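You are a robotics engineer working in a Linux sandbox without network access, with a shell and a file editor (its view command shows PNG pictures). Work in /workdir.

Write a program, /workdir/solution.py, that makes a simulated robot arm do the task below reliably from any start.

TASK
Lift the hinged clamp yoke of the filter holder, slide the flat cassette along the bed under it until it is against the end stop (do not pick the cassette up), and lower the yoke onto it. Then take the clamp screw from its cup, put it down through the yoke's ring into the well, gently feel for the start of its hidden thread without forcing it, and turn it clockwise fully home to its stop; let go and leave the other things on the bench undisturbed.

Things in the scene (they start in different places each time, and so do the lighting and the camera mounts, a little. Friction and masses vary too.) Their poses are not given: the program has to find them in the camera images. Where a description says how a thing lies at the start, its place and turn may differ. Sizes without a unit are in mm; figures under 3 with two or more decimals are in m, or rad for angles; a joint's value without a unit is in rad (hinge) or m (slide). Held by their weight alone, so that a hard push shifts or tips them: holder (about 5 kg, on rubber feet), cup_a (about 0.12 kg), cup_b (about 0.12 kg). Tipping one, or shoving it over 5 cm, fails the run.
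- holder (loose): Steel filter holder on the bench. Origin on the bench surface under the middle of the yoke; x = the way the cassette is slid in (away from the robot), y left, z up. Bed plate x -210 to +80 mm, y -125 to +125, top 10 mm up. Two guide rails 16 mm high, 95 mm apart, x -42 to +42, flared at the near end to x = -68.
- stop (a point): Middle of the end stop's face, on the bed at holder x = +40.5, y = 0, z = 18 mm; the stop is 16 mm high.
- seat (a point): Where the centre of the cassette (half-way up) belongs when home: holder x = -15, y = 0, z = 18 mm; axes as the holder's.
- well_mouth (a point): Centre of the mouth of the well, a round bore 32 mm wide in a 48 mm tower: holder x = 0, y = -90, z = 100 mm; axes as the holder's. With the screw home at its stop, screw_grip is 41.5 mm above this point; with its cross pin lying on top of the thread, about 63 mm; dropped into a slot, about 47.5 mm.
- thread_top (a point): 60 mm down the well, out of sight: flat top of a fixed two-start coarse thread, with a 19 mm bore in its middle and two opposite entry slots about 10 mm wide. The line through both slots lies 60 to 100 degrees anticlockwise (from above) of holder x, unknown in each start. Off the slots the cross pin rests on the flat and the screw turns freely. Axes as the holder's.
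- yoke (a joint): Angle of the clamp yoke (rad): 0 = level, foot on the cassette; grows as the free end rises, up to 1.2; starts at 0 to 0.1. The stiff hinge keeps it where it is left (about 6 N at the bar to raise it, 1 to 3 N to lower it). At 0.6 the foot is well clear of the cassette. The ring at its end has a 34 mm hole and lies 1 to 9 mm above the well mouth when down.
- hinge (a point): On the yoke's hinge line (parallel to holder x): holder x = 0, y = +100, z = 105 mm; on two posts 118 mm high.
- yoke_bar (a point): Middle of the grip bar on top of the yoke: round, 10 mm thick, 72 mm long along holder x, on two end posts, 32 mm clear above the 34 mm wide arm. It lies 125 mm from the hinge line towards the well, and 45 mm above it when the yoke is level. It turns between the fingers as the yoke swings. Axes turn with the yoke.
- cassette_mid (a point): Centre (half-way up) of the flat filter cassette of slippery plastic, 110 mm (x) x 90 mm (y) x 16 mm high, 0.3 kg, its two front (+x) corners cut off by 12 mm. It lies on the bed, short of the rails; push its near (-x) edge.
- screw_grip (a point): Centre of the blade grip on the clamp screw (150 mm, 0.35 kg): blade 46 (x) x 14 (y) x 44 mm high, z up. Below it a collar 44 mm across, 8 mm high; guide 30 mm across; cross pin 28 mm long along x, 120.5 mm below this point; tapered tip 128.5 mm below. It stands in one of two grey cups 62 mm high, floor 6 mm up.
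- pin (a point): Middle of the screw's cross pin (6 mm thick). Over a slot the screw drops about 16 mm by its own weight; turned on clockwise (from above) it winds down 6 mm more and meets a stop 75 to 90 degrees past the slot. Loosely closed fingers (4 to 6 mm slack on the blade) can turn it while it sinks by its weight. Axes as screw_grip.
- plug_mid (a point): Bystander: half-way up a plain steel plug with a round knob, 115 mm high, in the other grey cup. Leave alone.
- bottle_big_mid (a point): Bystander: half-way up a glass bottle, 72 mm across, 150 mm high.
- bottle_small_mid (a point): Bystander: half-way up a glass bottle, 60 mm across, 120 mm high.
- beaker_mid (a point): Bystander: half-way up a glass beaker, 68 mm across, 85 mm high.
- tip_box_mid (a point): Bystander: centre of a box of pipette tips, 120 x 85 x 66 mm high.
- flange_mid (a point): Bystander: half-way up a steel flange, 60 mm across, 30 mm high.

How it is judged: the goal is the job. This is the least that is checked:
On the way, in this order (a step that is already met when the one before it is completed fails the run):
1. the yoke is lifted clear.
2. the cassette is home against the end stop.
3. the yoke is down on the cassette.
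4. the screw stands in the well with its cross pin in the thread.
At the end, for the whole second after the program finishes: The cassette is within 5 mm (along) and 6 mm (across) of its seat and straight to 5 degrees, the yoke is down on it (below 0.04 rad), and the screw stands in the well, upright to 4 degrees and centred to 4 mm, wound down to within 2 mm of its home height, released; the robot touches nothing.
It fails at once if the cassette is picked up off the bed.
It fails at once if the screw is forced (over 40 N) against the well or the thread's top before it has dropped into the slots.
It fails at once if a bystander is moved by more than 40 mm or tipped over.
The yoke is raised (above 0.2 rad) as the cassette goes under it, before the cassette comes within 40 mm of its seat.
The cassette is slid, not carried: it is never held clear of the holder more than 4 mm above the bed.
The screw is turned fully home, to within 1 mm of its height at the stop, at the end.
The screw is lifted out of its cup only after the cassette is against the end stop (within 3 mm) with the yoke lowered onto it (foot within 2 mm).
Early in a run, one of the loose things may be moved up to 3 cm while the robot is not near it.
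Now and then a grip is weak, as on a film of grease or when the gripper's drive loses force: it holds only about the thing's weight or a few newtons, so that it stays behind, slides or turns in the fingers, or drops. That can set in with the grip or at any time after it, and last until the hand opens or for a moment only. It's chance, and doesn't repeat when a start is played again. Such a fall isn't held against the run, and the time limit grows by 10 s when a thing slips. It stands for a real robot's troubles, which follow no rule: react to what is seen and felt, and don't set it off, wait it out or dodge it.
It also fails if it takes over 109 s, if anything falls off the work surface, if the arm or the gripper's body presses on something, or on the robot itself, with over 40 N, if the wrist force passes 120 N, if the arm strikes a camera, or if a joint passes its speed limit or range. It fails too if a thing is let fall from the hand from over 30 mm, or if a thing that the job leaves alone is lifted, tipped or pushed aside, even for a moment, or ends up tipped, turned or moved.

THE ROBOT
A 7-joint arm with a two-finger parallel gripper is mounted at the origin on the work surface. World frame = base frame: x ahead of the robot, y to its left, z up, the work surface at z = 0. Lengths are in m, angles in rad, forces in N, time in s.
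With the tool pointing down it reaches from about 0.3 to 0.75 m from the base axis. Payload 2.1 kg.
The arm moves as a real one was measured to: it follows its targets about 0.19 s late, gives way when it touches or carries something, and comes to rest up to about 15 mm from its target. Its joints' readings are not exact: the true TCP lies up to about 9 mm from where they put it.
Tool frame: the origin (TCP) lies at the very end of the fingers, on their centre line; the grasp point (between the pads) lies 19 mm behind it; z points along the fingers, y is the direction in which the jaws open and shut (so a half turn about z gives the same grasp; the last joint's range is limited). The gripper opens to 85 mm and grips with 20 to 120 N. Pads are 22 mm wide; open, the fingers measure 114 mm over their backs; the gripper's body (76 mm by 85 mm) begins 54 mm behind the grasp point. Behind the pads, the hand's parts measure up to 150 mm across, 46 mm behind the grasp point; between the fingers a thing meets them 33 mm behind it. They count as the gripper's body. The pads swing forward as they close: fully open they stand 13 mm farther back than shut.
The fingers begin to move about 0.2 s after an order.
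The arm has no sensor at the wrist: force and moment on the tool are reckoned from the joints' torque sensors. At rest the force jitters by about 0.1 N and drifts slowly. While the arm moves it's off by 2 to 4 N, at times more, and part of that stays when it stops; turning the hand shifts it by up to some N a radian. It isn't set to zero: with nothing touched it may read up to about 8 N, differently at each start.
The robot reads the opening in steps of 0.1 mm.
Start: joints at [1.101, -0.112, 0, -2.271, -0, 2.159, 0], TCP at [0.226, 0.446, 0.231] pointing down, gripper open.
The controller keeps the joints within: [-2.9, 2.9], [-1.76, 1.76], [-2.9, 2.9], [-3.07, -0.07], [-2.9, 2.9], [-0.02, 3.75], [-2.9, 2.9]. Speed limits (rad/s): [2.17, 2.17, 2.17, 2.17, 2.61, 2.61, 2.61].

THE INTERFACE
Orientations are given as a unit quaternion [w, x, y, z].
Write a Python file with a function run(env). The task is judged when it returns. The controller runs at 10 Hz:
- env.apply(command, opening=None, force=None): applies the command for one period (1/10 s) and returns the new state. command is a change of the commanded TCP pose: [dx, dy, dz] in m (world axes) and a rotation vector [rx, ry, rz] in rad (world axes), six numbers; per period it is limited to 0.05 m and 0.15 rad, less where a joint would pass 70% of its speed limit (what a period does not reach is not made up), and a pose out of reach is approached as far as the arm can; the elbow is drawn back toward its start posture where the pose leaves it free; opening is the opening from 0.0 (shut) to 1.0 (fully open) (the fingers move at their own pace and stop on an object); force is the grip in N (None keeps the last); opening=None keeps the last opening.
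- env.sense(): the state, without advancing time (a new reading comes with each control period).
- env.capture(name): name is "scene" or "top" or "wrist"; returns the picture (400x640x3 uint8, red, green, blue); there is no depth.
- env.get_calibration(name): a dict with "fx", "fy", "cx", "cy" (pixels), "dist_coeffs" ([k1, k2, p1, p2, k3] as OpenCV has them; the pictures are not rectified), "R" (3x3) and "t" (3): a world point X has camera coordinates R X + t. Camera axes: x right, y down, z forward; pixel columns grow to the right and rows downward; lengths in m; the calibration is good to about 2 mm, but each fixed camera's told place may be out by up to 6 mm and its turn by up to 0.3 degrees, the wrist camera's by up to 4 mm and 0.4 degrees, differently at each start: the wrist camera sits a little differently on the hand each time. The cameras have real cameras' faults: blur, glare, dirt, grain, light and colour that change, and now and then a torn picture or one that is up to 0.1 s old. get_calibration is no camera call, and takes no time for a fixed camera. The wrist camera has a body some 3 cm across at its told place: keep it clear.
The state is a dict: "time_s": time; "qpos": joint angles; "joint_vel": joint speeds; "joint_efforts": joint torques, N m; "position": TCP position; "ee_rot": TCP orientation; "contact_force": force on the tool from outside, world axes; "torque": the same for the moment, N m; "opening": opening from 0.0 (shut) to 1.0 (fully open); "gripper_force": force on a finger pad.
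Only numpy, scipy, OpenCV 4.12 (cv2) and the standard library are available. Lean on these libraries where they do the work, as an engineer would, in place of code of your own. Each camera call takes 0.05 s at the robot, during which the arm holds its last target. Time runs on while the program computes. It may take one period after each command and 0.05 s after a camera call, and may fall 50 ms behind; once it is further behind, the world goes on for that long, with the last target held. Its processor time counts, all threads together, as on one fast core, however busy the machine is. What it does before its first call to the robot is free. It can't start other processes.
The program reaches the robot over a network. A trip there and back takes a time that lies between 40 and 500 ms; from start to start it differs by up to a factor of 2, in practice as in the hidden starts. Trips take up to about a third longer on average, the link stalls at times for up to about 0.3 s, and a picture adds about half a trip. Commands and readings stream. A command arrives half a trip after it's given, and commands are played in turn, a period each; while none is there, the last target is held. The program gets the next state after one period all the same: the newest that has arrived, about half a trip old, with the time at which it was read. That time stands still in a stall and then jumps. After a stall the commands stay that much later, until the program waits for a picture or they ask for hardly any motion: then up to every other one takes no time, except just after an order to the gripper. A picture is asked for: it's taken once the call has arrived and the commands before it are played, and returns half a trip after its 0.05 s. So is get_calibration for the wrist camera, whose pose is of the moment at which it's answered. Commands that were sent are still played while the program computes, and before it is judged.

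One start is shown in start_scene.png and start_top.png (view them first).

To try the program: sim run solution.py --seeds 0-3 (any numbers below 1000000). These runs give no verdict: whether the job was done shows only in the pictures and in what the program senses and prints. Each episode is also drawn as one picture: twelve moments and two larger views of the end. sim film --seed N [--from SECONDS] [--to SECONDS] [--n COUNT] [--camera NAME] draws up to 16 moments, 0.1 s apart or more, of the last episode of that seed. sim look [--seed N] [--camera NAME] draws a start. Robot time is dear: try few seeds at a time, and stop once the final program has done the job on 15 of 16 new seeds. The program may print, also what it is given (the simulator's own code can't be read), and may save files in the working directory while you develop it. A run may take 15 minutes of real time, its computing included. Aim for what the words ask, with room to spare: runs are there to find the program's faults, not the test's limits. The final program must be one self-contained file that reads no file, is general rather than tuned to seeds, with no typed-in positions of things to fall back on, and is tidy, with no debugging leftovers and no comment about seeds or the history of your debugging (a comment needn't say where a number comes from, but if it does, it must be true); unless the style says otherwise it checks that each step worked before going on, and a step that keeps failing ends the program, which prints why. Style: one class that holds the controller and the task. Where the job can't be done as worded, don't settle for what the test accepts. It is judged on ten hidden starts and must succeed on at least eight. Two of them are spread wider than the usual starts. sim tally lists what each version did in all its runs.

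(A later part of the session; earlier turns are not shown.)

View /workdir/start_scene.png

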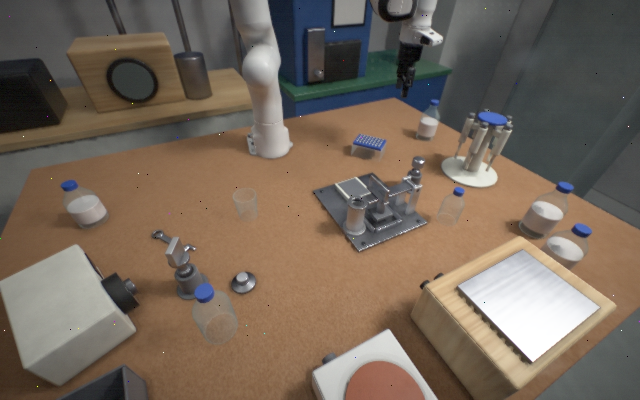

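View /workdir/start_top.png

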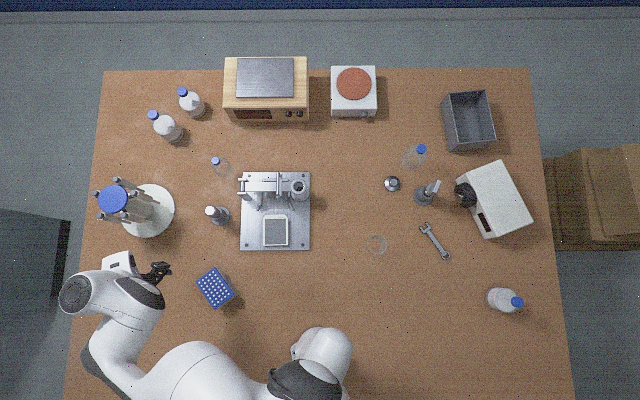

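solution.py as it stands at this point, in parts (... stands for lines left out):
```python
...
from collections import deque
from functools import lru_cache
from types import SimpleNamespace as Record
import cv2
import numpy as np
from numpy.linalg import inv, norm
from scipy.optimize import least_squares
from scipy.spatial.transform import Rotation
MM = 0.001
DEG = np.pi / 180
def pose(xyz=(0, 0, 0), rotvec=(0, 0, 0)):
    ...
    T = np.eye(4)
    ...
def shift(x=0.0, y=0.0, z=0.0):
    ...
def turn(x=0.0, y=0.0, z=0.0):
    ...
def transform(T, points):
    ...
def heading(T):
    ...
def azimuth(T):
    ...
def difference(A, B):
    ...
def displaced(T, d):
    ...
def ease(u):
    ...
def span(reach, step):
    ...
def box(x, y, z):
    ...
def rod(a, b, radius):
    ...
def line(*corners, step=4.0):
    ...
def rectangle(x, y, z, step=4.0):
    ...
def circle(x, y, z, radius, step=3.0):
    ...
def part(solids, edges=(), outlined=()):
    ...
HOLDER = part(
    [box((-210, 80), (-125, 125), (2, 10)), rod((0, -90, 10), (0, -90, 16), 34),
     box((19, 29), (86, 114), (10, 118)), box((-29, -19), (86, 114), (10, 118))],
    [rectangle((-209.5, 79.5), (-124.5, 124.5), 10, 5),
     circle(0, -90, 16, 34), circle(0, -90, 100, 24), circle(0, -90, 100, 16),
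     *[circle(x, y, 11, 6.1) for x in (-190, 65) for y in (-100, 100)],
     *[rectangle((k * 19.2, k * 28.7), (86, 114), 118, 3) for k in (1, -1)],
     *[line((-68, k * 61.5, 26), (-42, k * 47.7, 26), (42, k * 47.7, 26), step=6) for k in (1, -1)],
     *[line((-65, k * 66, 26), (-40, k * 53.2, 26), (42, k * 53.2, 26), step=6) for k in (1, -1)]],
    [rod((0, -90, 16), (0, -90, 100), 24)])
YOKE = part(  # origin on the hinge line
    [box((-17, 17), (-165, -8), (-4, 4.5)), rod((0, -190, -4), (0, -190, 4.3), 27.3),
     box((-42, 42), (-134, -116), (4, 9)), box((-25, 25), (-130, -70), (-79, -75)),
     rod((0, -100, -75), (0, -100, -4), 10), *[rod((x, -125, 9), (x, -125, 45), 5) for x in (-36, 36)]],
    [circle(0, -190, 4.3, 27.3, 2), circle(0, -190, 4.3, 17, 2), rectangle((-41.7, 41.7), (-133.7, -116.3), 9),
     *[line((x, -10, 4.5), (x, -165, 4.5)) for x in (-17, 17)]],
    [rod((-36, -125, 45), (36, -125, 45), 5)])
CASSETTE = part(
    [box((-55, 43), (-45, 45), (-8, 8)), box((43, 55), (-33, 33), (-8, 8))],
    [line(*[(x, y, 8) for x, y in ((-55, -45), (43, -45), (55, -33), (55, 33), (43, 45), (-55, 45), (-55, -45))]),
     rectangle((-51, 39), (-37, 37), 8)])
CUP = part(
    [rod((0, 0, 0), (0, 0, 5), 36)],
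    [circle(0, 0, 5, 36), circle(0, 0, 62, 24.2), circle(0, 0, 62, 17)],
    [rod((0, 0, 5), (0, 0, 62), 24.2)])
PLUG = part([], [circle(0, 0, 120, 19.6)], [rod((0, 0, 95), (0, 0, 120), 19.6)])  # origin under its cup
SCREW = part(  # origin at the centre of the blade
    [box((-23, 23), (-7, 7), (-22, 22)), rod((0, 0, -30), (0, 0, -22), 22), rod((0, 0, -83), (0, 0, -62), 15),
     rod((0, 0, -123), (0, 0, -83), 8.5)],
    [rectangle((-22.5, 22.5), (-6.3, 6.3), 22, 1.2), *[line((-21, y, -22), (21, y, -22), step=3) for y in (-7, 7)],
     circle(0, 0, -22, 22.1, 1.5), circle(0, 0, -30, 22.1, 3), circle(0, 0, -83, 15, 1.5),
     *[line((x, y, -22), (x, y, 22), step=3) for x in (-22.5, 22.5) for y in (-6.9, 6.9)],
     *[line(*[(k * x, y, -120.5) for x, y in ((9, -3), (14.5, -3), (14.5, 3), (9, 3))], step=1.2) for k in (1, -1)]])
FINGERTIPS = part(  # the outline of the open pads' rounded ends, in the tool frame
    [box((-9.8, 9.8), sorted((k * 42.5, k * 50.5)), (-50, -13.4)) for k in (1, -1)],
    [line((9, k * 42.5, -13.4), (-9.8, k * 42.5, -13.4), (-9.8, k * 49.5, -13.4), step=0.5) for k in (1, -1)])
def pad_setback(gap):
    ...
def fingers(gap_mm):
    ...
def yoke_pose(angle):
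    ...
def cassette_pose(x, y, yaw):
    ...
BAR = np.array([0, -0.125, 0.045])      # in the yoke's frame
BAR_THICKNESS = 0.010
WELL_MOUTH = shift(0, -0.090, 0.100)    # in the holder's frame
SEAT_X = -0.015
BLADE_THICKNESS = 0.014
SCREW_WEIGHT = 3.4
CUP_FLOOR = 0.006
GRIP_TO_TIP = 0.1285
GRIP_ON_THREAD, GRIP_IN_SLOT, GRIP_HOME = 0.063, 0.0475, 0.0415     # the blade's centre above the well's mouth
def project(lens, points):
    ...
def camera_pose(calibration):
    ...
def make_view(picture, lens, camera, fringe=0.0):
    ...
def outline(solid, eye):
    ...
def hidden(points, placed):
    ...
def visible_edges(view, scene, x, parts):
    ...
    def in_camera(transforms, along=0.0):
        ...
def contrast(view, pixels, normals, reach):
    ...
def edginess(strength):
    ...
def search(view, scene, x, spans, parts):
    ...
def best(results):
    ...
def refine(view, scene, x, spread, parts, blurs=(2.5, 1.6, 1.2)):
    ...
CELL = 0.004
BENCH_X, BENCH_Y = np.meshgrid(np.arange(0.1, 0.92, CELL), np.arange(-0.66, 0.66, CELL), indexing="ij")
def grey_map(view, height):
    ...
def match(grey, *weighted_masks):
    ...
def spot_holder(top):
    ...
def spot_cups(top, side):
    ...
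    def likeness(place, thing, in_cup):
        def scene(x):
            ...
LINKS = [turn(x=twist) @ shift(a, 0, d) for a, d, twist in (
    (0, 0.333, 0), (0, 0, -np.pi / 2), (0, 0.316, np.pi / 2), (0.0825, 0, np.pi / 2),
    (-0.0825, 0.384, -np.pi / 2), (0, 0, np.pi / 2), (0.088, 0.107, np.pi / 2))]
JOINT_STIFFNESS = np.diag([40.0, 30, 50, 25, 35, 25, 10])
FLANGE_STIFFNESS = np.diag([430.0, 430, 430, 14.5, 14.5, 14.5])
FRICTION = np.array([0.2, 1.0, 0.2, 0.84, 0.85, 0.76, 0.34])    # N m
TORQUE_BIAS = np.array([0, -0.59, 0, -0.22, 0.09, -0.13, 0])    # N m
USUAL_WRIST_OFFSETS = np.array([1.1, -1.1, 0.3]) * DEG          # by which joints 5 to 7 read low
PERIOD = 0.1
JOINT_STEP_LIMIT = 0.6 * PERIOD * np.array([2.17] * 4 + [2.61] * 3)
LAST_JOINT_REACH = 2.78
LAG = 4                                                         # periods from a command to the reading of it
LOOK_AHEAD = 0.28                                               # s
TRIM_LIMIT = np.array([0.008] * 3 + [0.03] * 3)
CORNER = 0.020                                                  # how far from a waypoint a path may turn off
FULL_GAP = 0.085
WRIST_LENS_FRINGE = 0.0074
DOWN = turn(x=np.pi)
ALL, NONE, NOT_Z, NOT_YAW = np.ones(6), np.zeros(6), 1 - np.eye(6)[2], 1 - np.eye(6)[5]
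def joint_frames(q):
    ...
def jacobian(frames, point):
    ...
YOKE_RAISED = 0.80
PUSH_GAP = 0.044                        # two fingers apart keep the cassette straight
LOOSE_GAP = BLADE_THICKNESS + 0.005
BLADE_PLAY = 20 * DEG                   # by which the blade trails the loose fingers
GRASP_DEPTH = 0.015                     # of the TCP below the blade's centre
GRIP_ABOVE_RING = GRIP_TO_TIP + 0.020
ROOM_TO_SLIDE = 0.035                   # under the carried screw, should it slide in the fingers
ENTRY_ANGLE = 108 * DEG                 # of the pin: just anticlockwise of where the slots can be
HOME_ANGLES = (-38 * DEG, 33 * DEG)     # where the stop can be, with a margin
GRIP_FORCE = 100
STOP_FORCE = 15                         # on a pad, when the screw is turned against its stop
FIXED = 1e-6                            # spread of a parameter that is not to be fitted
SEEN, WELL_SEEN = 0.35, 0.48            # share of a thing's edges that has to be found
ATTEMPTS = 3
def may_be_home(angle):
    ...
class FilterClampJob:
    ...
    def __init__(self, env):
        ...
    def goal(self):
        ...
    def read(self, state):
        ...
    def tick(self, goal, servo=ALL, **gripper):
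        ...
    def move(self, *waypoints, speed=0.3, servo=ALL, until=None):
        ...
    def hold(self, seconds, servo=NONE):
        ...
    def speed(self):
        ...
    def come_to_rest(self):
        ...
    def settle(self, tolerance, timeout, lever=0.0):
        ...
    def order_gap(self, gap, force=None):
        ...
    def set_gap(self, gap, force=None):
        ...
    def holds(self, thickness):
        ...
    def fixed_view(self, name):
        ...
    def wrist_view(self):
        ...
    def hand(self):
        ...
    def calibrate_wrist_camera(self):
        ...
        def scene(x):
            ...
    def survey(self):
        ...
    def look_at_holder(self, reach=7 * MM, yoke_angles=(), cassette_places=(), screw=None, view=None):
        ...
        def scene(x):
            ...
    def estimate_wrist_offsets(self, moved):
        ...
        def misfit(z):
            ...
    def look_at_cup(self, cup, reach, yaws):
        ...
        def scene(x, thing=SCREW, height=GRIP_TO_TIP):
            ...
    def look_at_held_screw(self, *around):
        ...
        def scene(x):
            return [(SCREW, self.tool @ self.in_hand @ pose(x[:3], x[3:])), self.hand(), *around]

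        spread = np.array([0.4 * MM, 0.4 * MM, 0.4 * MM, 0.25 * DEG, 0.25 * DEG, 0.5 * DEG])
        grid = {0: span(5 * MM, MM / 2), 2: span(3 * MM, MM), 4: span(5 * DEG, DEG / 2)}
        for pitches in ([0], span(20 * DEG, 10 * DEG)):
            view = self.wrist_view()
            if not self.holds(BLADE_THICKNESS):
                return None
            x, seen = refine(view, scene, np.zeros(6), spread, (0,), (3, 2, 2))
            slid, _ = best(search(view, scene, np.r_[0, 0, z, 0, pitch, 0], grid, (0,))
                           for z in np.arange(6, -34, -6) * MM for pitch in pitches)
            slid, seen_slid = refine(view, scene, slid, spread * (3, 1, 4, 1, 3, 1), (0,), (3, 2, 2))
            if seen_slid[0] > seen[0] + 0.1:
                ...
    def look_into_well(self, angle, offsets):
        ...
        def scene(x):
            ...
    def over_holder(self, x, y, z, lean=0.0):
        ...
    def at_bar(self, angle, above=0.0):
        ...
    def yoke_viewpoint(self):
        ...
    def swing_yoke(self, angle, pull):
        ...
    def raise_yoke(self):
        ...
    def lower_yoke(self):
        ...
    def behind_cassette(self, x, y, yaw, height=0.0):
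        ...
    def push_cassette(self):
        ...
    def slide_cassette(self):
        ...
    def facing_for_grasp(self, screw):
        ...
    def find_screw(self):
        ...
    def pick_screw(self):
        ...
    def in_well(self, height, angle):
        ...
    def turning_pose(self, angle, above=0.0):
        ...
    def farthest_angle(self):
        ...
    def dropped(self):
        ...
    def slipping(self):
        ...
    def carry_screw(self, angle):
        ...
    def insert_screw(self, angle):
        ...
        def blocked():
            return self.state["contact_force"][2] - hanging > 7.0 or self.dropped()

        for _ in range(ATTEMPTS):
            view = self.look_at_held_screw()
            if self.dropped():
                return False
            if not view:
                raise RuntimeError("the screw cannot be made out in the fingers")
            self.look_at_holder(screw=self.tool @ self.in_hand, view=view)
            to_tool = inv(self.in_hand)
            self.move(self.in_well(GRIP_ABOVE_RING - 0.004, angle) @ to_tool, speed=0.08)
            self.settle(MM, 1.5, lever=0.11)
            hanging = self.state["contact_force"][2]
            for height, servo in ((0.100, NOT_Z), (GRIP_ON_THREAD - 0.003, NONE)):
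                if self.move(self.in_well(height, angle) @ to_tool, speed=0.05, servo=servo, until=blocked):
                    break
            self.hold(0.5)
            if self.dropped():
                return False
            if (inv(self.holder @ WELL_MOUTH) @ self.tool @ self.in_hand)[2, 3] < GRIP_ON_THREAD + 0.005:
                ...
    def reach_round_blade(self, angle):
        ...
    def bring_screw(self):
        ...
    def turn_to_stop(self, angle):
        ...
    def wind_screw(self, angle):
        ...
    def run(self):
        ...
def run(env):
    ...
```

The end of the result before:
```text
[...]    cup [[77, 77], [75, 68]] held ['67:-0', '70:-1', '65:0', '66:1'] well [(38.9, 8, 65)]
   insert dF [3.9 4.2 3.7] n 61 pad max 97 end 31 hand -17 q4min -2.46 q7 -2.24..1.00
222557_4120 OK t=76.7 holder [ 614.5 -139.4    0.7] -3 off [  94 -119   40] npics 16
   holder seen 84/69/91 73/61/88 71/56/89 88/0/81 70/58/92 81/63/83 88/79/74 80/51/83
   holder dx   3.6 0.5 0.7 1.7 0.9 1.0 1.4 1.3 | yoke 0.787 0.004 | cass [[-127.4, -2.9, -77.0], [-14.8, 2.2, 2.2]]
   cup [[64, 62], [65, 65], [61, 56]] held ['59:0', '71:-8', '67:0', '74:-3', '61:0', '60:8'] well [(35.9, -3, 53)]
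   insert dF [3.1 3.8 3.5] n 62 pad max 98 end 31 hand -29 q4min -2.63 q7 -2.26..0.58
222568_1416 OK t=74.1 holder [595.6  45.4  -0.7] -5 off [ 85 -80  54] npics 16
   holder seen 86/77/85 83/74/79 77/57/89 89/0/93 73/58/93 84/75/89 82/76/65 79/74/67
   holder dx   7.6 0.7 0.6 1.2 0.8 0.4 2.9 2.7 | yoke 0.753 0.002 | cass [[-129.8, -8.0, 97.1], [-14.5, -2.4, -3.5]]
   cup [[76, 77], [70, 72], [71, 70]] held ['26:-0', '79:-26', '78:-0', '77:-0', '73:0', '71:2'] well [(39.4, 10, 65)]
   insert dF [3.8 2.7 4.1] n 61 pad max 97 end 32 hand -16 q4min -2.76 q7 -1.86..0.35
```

```bash
cd /workdir && for k in 222557 222568; do python3 dev/show.py $k '
for q in L["fits"]:
  if "held" in q["who"] or "cup" in q["who"]:print(q["pic"],q["who"][:20],q["x"]*1e3,np.round(q["seen"]*100))
print(" ".join("%.0f"%l["s"]["gripper_force"] for l in L["log"] if "pick_screw" in l["who"] and l["s"]["opening"]*85<16))
print(" ".join("%.0f"%l["s"]["gripper_force"] for l in L["log"] if "turn_to_stop" in l["who"]))
print(" ".join("%.1f"%l["s"]["contact_force"][2] for l in L["log"] if "pick_screw" in l["who"] and l["s"]["opening"]*85<16))
pics(L,[11,13,14],1,3,"a'$k'")'; done; python3 -c "
import cv2,numpy as np;cv2.imwrite('dev/a.png',np.vstack([cv2.imread('dev/a%d.png'%k) for k in (222557,222568)]))"
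```

View /workdir/dev/a.png

```text
9 look_at_cup<find_scr [   4.2    0.8   -1.2  -19.9    3.3 3018.3   -1.8    0.8] [64. 62.]
10 look_at_cup<pick_scr [ -0.3  -0.1   1.5 -24.9  -5.9 -16.7  -1.3   0.3] [65. 65.]
11 look_at_held_screw<p [ 0.4  0.1  0.   4.3 -1.9 -0.4] [59.]
11 look_at_held_screw<p [ 3.   0.3 -8.1 -0.6 -6.3 -1.3] [71.]
12 look_at_cup<pick_scr [  0.    0.5  -1.3 -35.2  -6.1  13.   -0.4   1.2] [61. 56.]
13 look_at_held_screw<p [ 0.3 -0.2  0.   1.7 -1.8  1. ] [67.]
13 look_at_held_screw<p [  0.9  -0.1  -3.3   0.  -13.6   0.2] [74.]
14 look_at_held_screw<i [ 0.2  0.3  0.  -2.7 -4.2  1.2] [61.]
14 look_at_held_screw<i [-1.8  0.1  7.7 -0.6 -9.1  1. ] [60.]
97 97 97 97 98 98 97 97 97 97 97 97 97 97 97 97 97 97 97 98 97 97 97 97 97 97 97 97 47 97 97 97 97 97 97 97 97 97 97 97 97 97
98 98 98 49 0 0 0 0 0 0 0 0 0 0 0 0 0 0 0 0 0 0 0 0 0 0 0 1 1 1 1 1 1 1 1 1 1 1 1 1 2 2 2 1 1 1 1 2 2 1 1 1 0 0 0 0 0 0 0 0 0 0 0 0 0 0 0 0 0 0 0 1 1 1 2 3 5 7 10 13 16 19 22 25 27 31 31
-1.4 -1.0 -0.4 0.0 0.2 0.3 -3.3 -4.1 -4.1 -4.6 -4.2 -3.8 -4.6 -3.8 -4.1 -4.4 -4.3 -3.1 -3.2 1.9 -2.6 -3.3 -3.6 -3.6 -3.6 -3.6 -3.6 -3.4 -3.4 -0.3 0.3 0.4 0.4 0.2 -4.0 -3.9 -2.5 -3.6 -5.0 -4.4 -5.0 -4.9
9 look_at_cup<find_scr [ -1.7  -5.6  -0.2  -0.8   1.1 -73.4  -1.1   2.4] [76. 77.]
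10 look_at_cup<pick_scr [ 0.3 -0.2  0.2 -3.4  0.7 -6.4 -1.4  2.6] [70. 72.]
11 look_at_held_screw<p [-0.1 -0.2 -0.1 -2.3  1.6 -1.4] [26.]
11 look_at_held_screw<p [ -2.8   0.3 -25.7   2.2  26.5   4.7] [79.]
12 look_at_cup<pick_scr [  0.2   0.8  -0.4  -2.1 -12.   20.   -1.7   2.7] [71. 70.]
13 look_at_held_screw<p [-0.   0.  -0.1  1.6 -2.4  2.9] [78.]
13 look_at_held_screw<p [-0.   0.  -0.1  1.8 -6.9  3.2] [77.]
14 look_at_held_screw<i [ 0.5  0.   0.2  1.  -2.2  2.2] [73.]
14 look_at_held_screw<i [-0.2 -0.1  2.3  1.8 -8.5  2.1] [71.]
97 97 53 8 8 8 7 6 6 7 8 8 8 8 8 8 8 8 8 8 8 8 8 8 97 97 97 97 97 97 97 97 97 97 97 97 97
97 97 97 97 49 0 0 0 0 0 0 0 0 0 0 0 0 0 0 0 0 0 0 1 1 0 1 1 1 1 1 1 1 1 1 1 1 1 1 1 1 1 1 1 0 0 0 0 0 0 0 0 0 0 0 0 0 0 0 0 0 0 0 1 1 1 2 3 5 8 11 14 18 22 24 28 30 30 32
1.1 0.4 -2.2 -0.7 -0.7 -1.5 -0.7 -0.5 -0.7 -0.5 1.1 1.0 0.6 0.6 0.5 0.5 2.0 1.8 0.9 1.1 1.0 1.2 1.2 1.2 0.8 1.5 1.7 1.6 1.6 -1.2 -3.4 -3.3 -4.7 -3.9 -2.9 -3.6 -3.5
```

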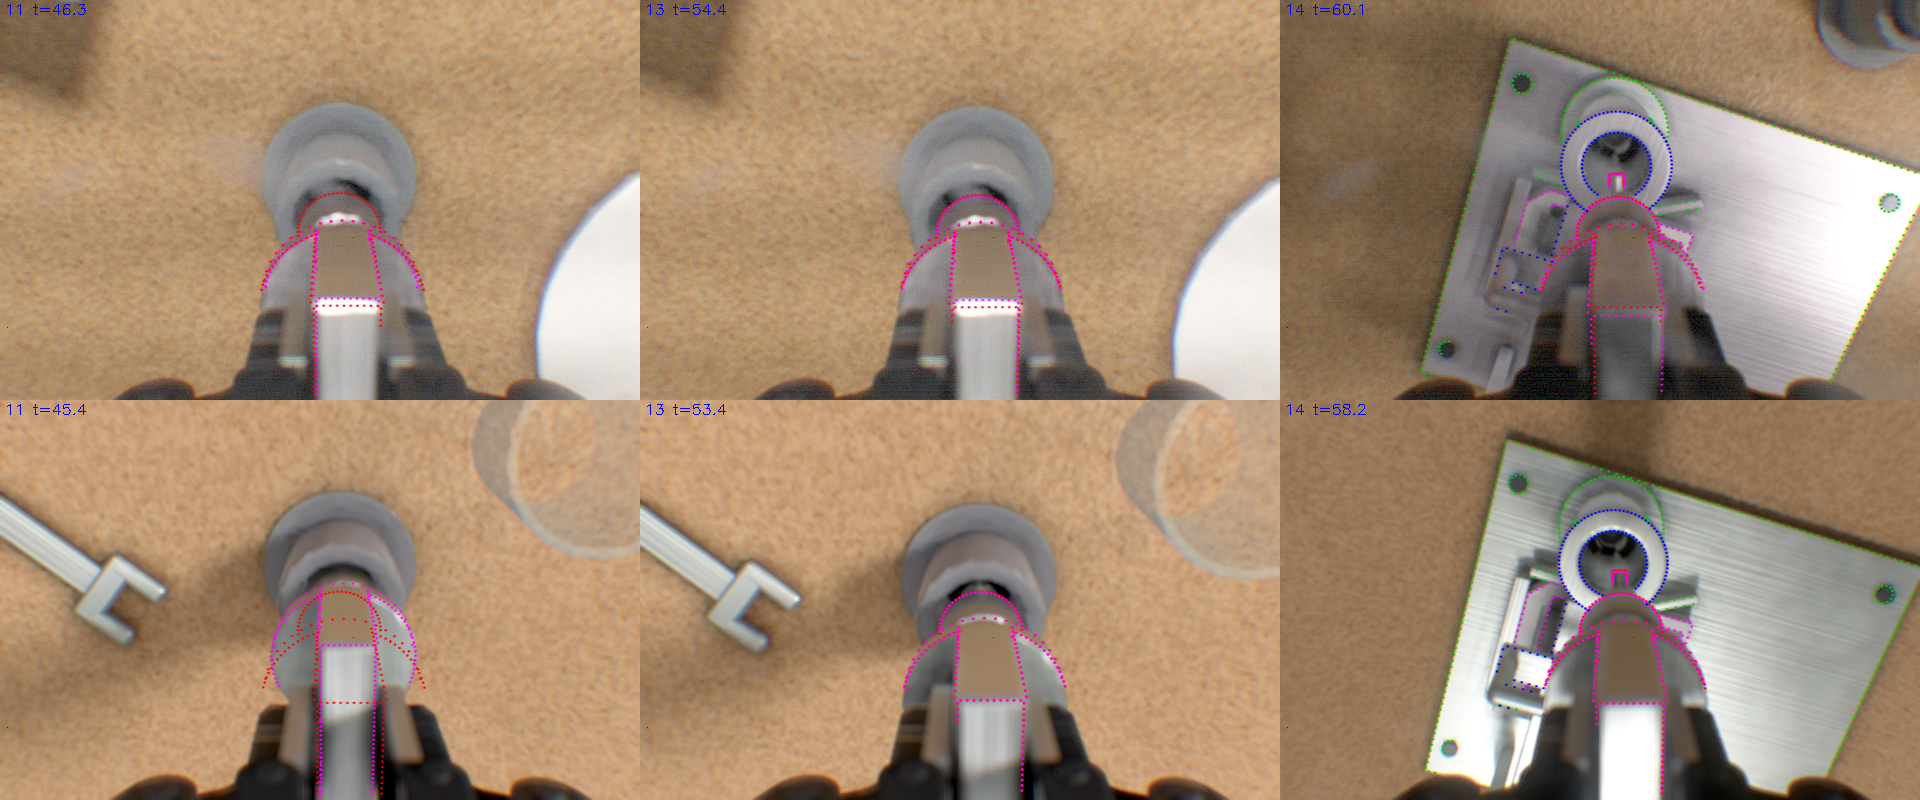

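```bash
cd /workdir && python3 - <<'EOF'
s=open('solution.py').read()
def rep(a,b):
    global s
    assert s.count(a)==1,(s.count(a),a)
    s=s.replace(a,b)
rep("if seen_slid[0] > seen[0] + 0.1:","if seen_slid[0] > seen[0] + 0.2 or seen[0] < WELL_SEEN:")
rep("[2, 3] < GRIP_ON_THREAD + 0.005:","[2, 3] < GRIP_ON_THREAD + 0.015:")
open('solution.py','w').write(s)
EOF
cat > dev/inject.py <<'EOF'

# ---- dev fault injection: let the screw go once, at a chosen moment
_apply=_Env.apply;_I=dict(n=0,done=0)
def _inj(s,c,**k):
    j=_J[0];f=_sys._getframe(1);w=[]
    while f: w.append(f.f_code.co_name);f=f.f_back
    if WHEN(j,w) and not _I['n']: _I['n']=1;k=dict(opening=.0155/.085);print('inject at',_t())
    elif 0<_I['n']<4:
        _I['n']+=1
        if _I['n']==4:k=dict(opening=0.)
    st=s.e.apply(c,**k)
    _L['log'].append(dict(s=st,goal=j.goal,sent=j.sent,tool=j.tool,trim=j.trim.copy(),k=k,who='<'.join(w[1:w.index('run')]),holder=j.holder,off=j.wrist_offsets,load=j.load));return st
_Env.apply=_inj
EOF
(cat solution.py dev/wrap.py dev/inject.py; echo "WHEN=lambda j,w:'insert_screw' in w and 'look_at_held_screw' not in w") > dev/inj.py; sim run dev/inj.py --seeds 14; python3 dev/show.py 4120 'last(1)'
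```

```text
seed 14: ran (71.79 s, 2.53 s of it while the program computed)
  peaks (forces smoothed over 0.04 s; joint_speed as a share of its limit): {'wrist_N': 10.01, 'joint_speed': 0.44}
  printed:
    inject at 50.75
    OK /workdir/dev/logs/r_222784_3991.pkl t=70.1
seed 14 drawn, picture: /workdir/pics/film_35_14.png
1 run
222784_3991 OK t=69.8 holder [540.3 -84.1  -0.5] 7 off [108 -90  11] npics 15
   holder seen 83/80/92 78/69/89 74/54/90 80/0/89 71/54/94 83/80/84 87/81/84 85/48/81 83/72/76
   holder dx   9.7 0.7 1.0 1.2 2.4 2.1 0.6 0.4 0.7 | yoke 0.764 0.005 | cass [[-125.9, 3.6, 14.9], [-14.7, 1.0, -0.6]]
   cup [[82, 89], [81, 87]] held ['73:0', '65:3', '67:-0', '67:3'] well [(60.0, 118, 49), (37.1, -5, 65)]
   insert dF [3.  1.9 6.5] n 36 pad max 32 end 32 hand -32 q4min -2.87 q7 -2.49..0.17
   WEAK 51.3..53.8 25
```

View /workdir/pics/film_35_14.png

```bash
cd /workdir && python3 dev/show.py 222784 'pics(L,[12,13,14],1,3);trace(L,50.5,58,2)' | cut -c1-160
```

View /workdir/dev/a.png

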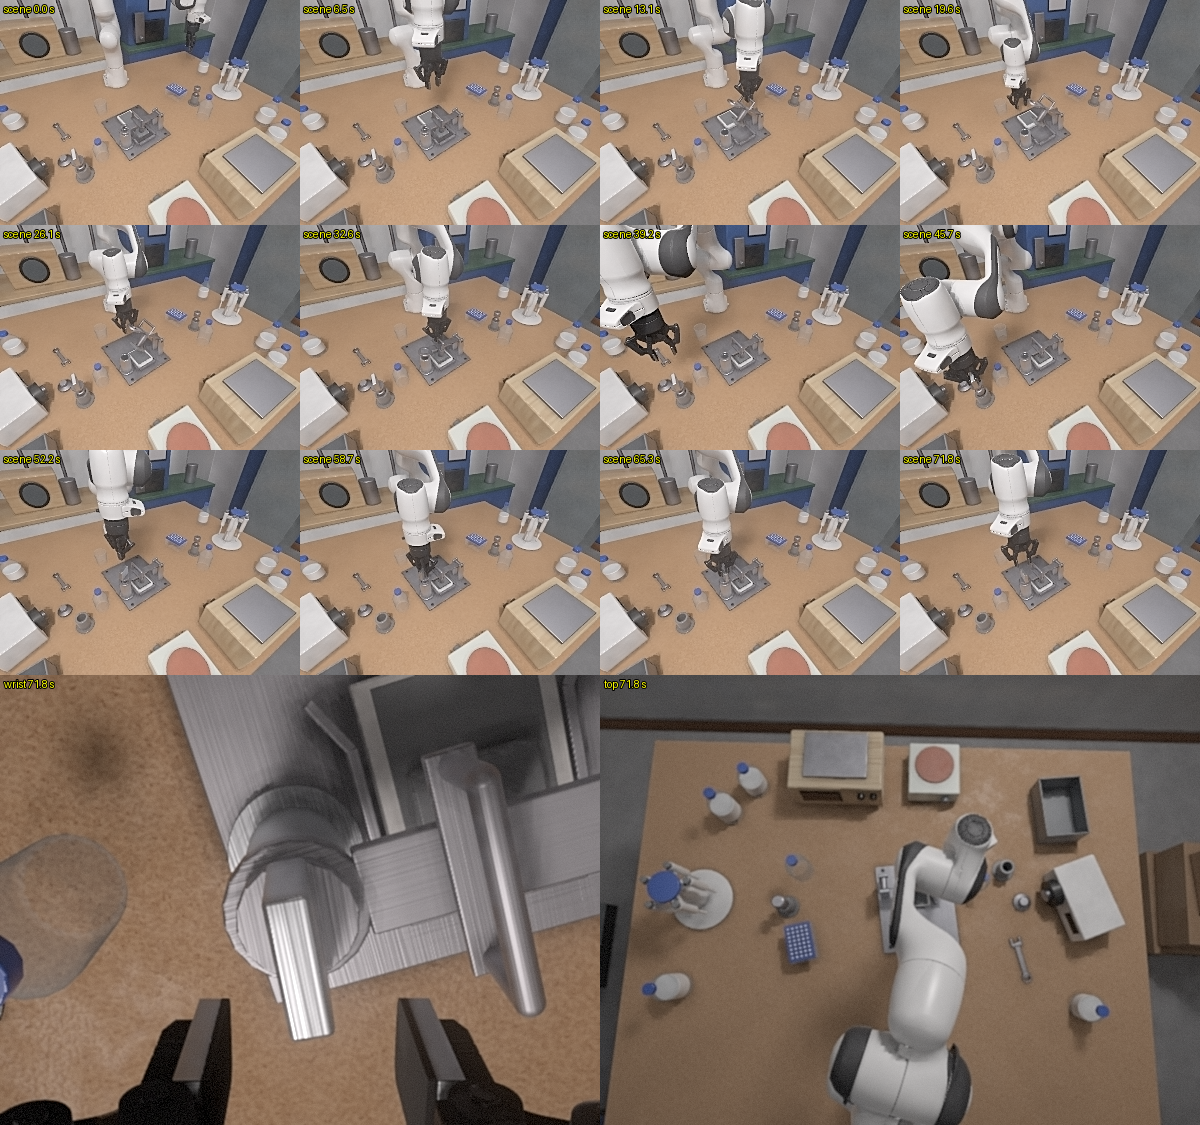

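```text
50.92 [  0.2 -89.7 267.5] 108 e [-1.   2.3 -2.2] [ 0.5  0.3 -0.9] F [ 1.4  0.3 -4. ] Mz 0.05 gap 12.9 gf 97 move<insert_screw<bring_scre
51.12 [  0.1 -89.7 255.2] 108 e [-1.   2.2 -2.2] [ 0.5  0.3 -0.9] F [ 1.7  0.2 -4.2] Mz 0.05 gap 12.9 gf 97 move<insert_screw<bring_scre
51.34 [  0.1 -89.6 239.7] 108 e [0.8 0.3 0.3] [ 0.2 -0.1 -0.4] F [ 2.3  1.  -0.6] Mz 0.02 gap 15.5 gf 0 move<insert_screw<bring_scre
51.55 [  0.1 -89.6 230.6] 108 e [ 2.2 -1.2  8. ] [-0.1 -0.6 -0.3] F [3.5 0.9 0. ] Mz 0.13 gap 15.5 gf 0 move<insert_screw<bring_scre
51.73 [  0.1 -89.6 230.4] 108 e [ 1.3 -0.8 10.9] [-0.2 -0.6 -0.3] F [1.5 1.9 0.1] Mz -0.06 gap 0.1 gf 0 settle<insert_screw<bring_sc
51.95 [  0.1 -89.6 230.4] 108 e [ 0.4 -0.4  6.7] [-0.1 -0.4 -0.3] F [ 1.5  0.8 -1.6] Mz 0.02 gap 0.0 gf 0 settle<insert_screw<bring_sc
52.14 [  0.1 -89.6 230.4] 108 e [ 0.1 -0.1  5.9] [-0.1 -0.3 -0.3] F [2.  0.7 1. ] Mz 0.03 gap 0.0 gf 0 settle<insert_screw<bring_sc
52.30 [  0.1 -89.6 230.4] 108 e [ 0.1 -0.   5.9] [-0.1 -0.3 -0.3] F [1.9 1.  1.6] Mz 0.02 gap 0.0 gf 0 settle<insert_screw<bring_sc
52.54 [  0.1 -89.6 230.4] 108 e [ 0.3 -0.3  6. ] [-0.2 -0.4 -0.1] F [2.3 0.5 1. ] Mz 0.09 gap 0.0 gf 0 settle<insert_screw<bring_sc
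52.74 [  0.1 -89.6 230.4] 108 e [ 0.2 -0.5  5.9] [-0.2 -0.3 -0.1] F [1.5 0.5 0.7] Mz 0.04 gap 0.0 gf 0 settle<insert_screw<bring_sc
52.93 [  0.1 -89.6 230.4] 108 e [ 0.2 -0.5  5.9] [-0.2 -0.3 -0.1] F [ 1.9 -0.   0.7] Mz 0.11 gap 0.0 gf 0 settle<insert_screw<bring_sc
53.15 [  0.1 -89.6 230.4] 108 e [ 0.2 -0.4  5.8] [-0.2 -0.3 -0. ] F [1.7 0.5 0. ] Mz 0.06 gap 0.0 gf 0 settle<insert_screw<bring_sc
53.34 [  0.1 -89.6 229.7] 108 e [ 0.2 -0.4  5.7] [-0.2 -0.3 -0. ] F [1.2 0.8 0.6] Mz 0.01 gap 0.0 gf 0 hold<insert_screw<bring_scre
53.55 [  0.1 -89.6 229.7] 108 e [ 0.1 -0.5  5.2] [-0.2 -0.3  0. ] F [0.6 0.4 0.3] Mz 0.00 gap 0.0 gf 0 hold<insert_screw<bring_scre
53.75 [  0.1 -89.6 229.7] 108 e [-0.  -0.6  5.8] [-0.2 -0.2 -0. ] F [ 1.2  0.7 -0.2] Mz -0.00 gap 0.0 gf 0 hold<insert_screw<bring_scre
53.92 [  0.1 -89.6 229.7] 108 e [-0.  -0.6  5.8] [-0.2 -0.2  0. ] F [ 1.   0.6 -0.8] Mz 0.01 gap 0.0 gf 0 set_gap<bring_screw
54.15 [  0.1 -89.6 229.7] 108 e [-0.1 -0.6  5.5] [-0.2 -0.2  0. ] F [1.5 0.9 0.2] Mz 0.02 gap 0.0 gf 0 set_gap<bring_screw
54.33 [  0.1 -89.6 229.7] 108 e [-1.  -0.3  2.5] [-0.1  0.1 -0. ] F [1.8 1.2 1.1] Mz 0.01 gap 20.7 gf 0 set_gap<bring_screw
54.53 [  0.3 -90.6 224.9] 108 e [-1.2 -0.2  1.3] [-0.1  0.2 -0. ] F [1.8 1.1 0.7] Mz 0.02 gap 36.0 gf 0 move<look_into_well<bring_sc
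54.72 [  1.4 -94.3 205.4] 108 e [-1.2 -0.2  1.2] [-0.1  0.2 -0. ] F [2.1 0.8 0.6] Mz 0.05 gap 36.0 gf 0 move<look_into_well<bring_sc
54.95 [  1.5 -94.8 203. ] 108 e [-1.4  0.2  1.5] [-0.   0.2  0. ] F [2.6 2.9 0.1] Mz -0.08 gap 36.0 gf 0 come_to_rest<wrist_view<look
55.12 [  1.5 -94.8 203. ] 108 e [-2.3  1.1  6.3] [-0.1  0.2  0.1] F [1.5 1.9 0. ] Mz -0.09 gap 36.0 gf 0 come_to_rest<wrist_view<look
55.33 [  1.5 -94.8 203. ] 108 e [-3.8  0.2 -2.4] [ 0.2  0.7 -0.1] F [-0.   1.9 -0.8] Mz -0.16 gap 36.0 gf 0 come_to_rest<wrist_view<look
56.46 [  0.9 -92.2 203.1] 113 e [-3.5  0.8 -2.4] [0.1 0.7 0. ] F [1.  1.6 0.2] Mz -0.07 gap 36.0 gf 0 move<reach_round_blade<bring
56.67 [  0. -90. 203.] 118 e [-3.5  0.8 -2.4] [0.1 0.7 0.2] F [1.3 0.8 0.3] Mz -0.01 gap 36.0 gf 0 move<reach_round_blade<bring
56.85 [  0.  -90.  194.9] 118 e [-0.8 -0.3 -1.9] [0.2 0.3 0.5] F [ 1.8  0.8 -1. ] Mz 0.07 gap 36.0 gf 0 move<reach_round_blade<bring
57.05 [  0.  -90.  176.7] 118 e [ 0.6 -1.7 -1.4] [ 0.3  0.1 -0.8] F [ 1.2  0.8 -0.1] Mz 0.02 gap 36.0 gf 0 move<reach_round_blade<bring
57.23 [  0. -90. 158.] 118 e [ 0.4 -1.   3.2] [ 0.2 -0.  -0.5] F [1.9 0.3 0.4] Mz 0.10 gap 36.0 gf 0 move<reach_round_blade<bring
57.46 [ -0.  -90.  148.1] 118 e [-0.6  0.6  4. ] [ 0.2 -0.1 -0.4] F [2.5 1.6 1.2] Mz 0.07 gap 36.0 gf 0 move<reach_round_blade<bring
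57.65 [ -0. -90. 148.] 118 e [-1.3  0.6  3.2] [ 0.2  0.  -0.4] F [ 2.3  0.  -0.2] Mz 0.15 gap 36.0 gf 0 order_gap<set_gap<turn_to_st
57.88 [ -0. -90. 148.] 118 e [-1.8  0.8 -0.8] [ 0.4  0.3 -0.4] F [ 1.   0.3 -0.3] Mz 0.02 gap 36.0 gf 0 set_gap<turn_to_stop<wind_sc
```

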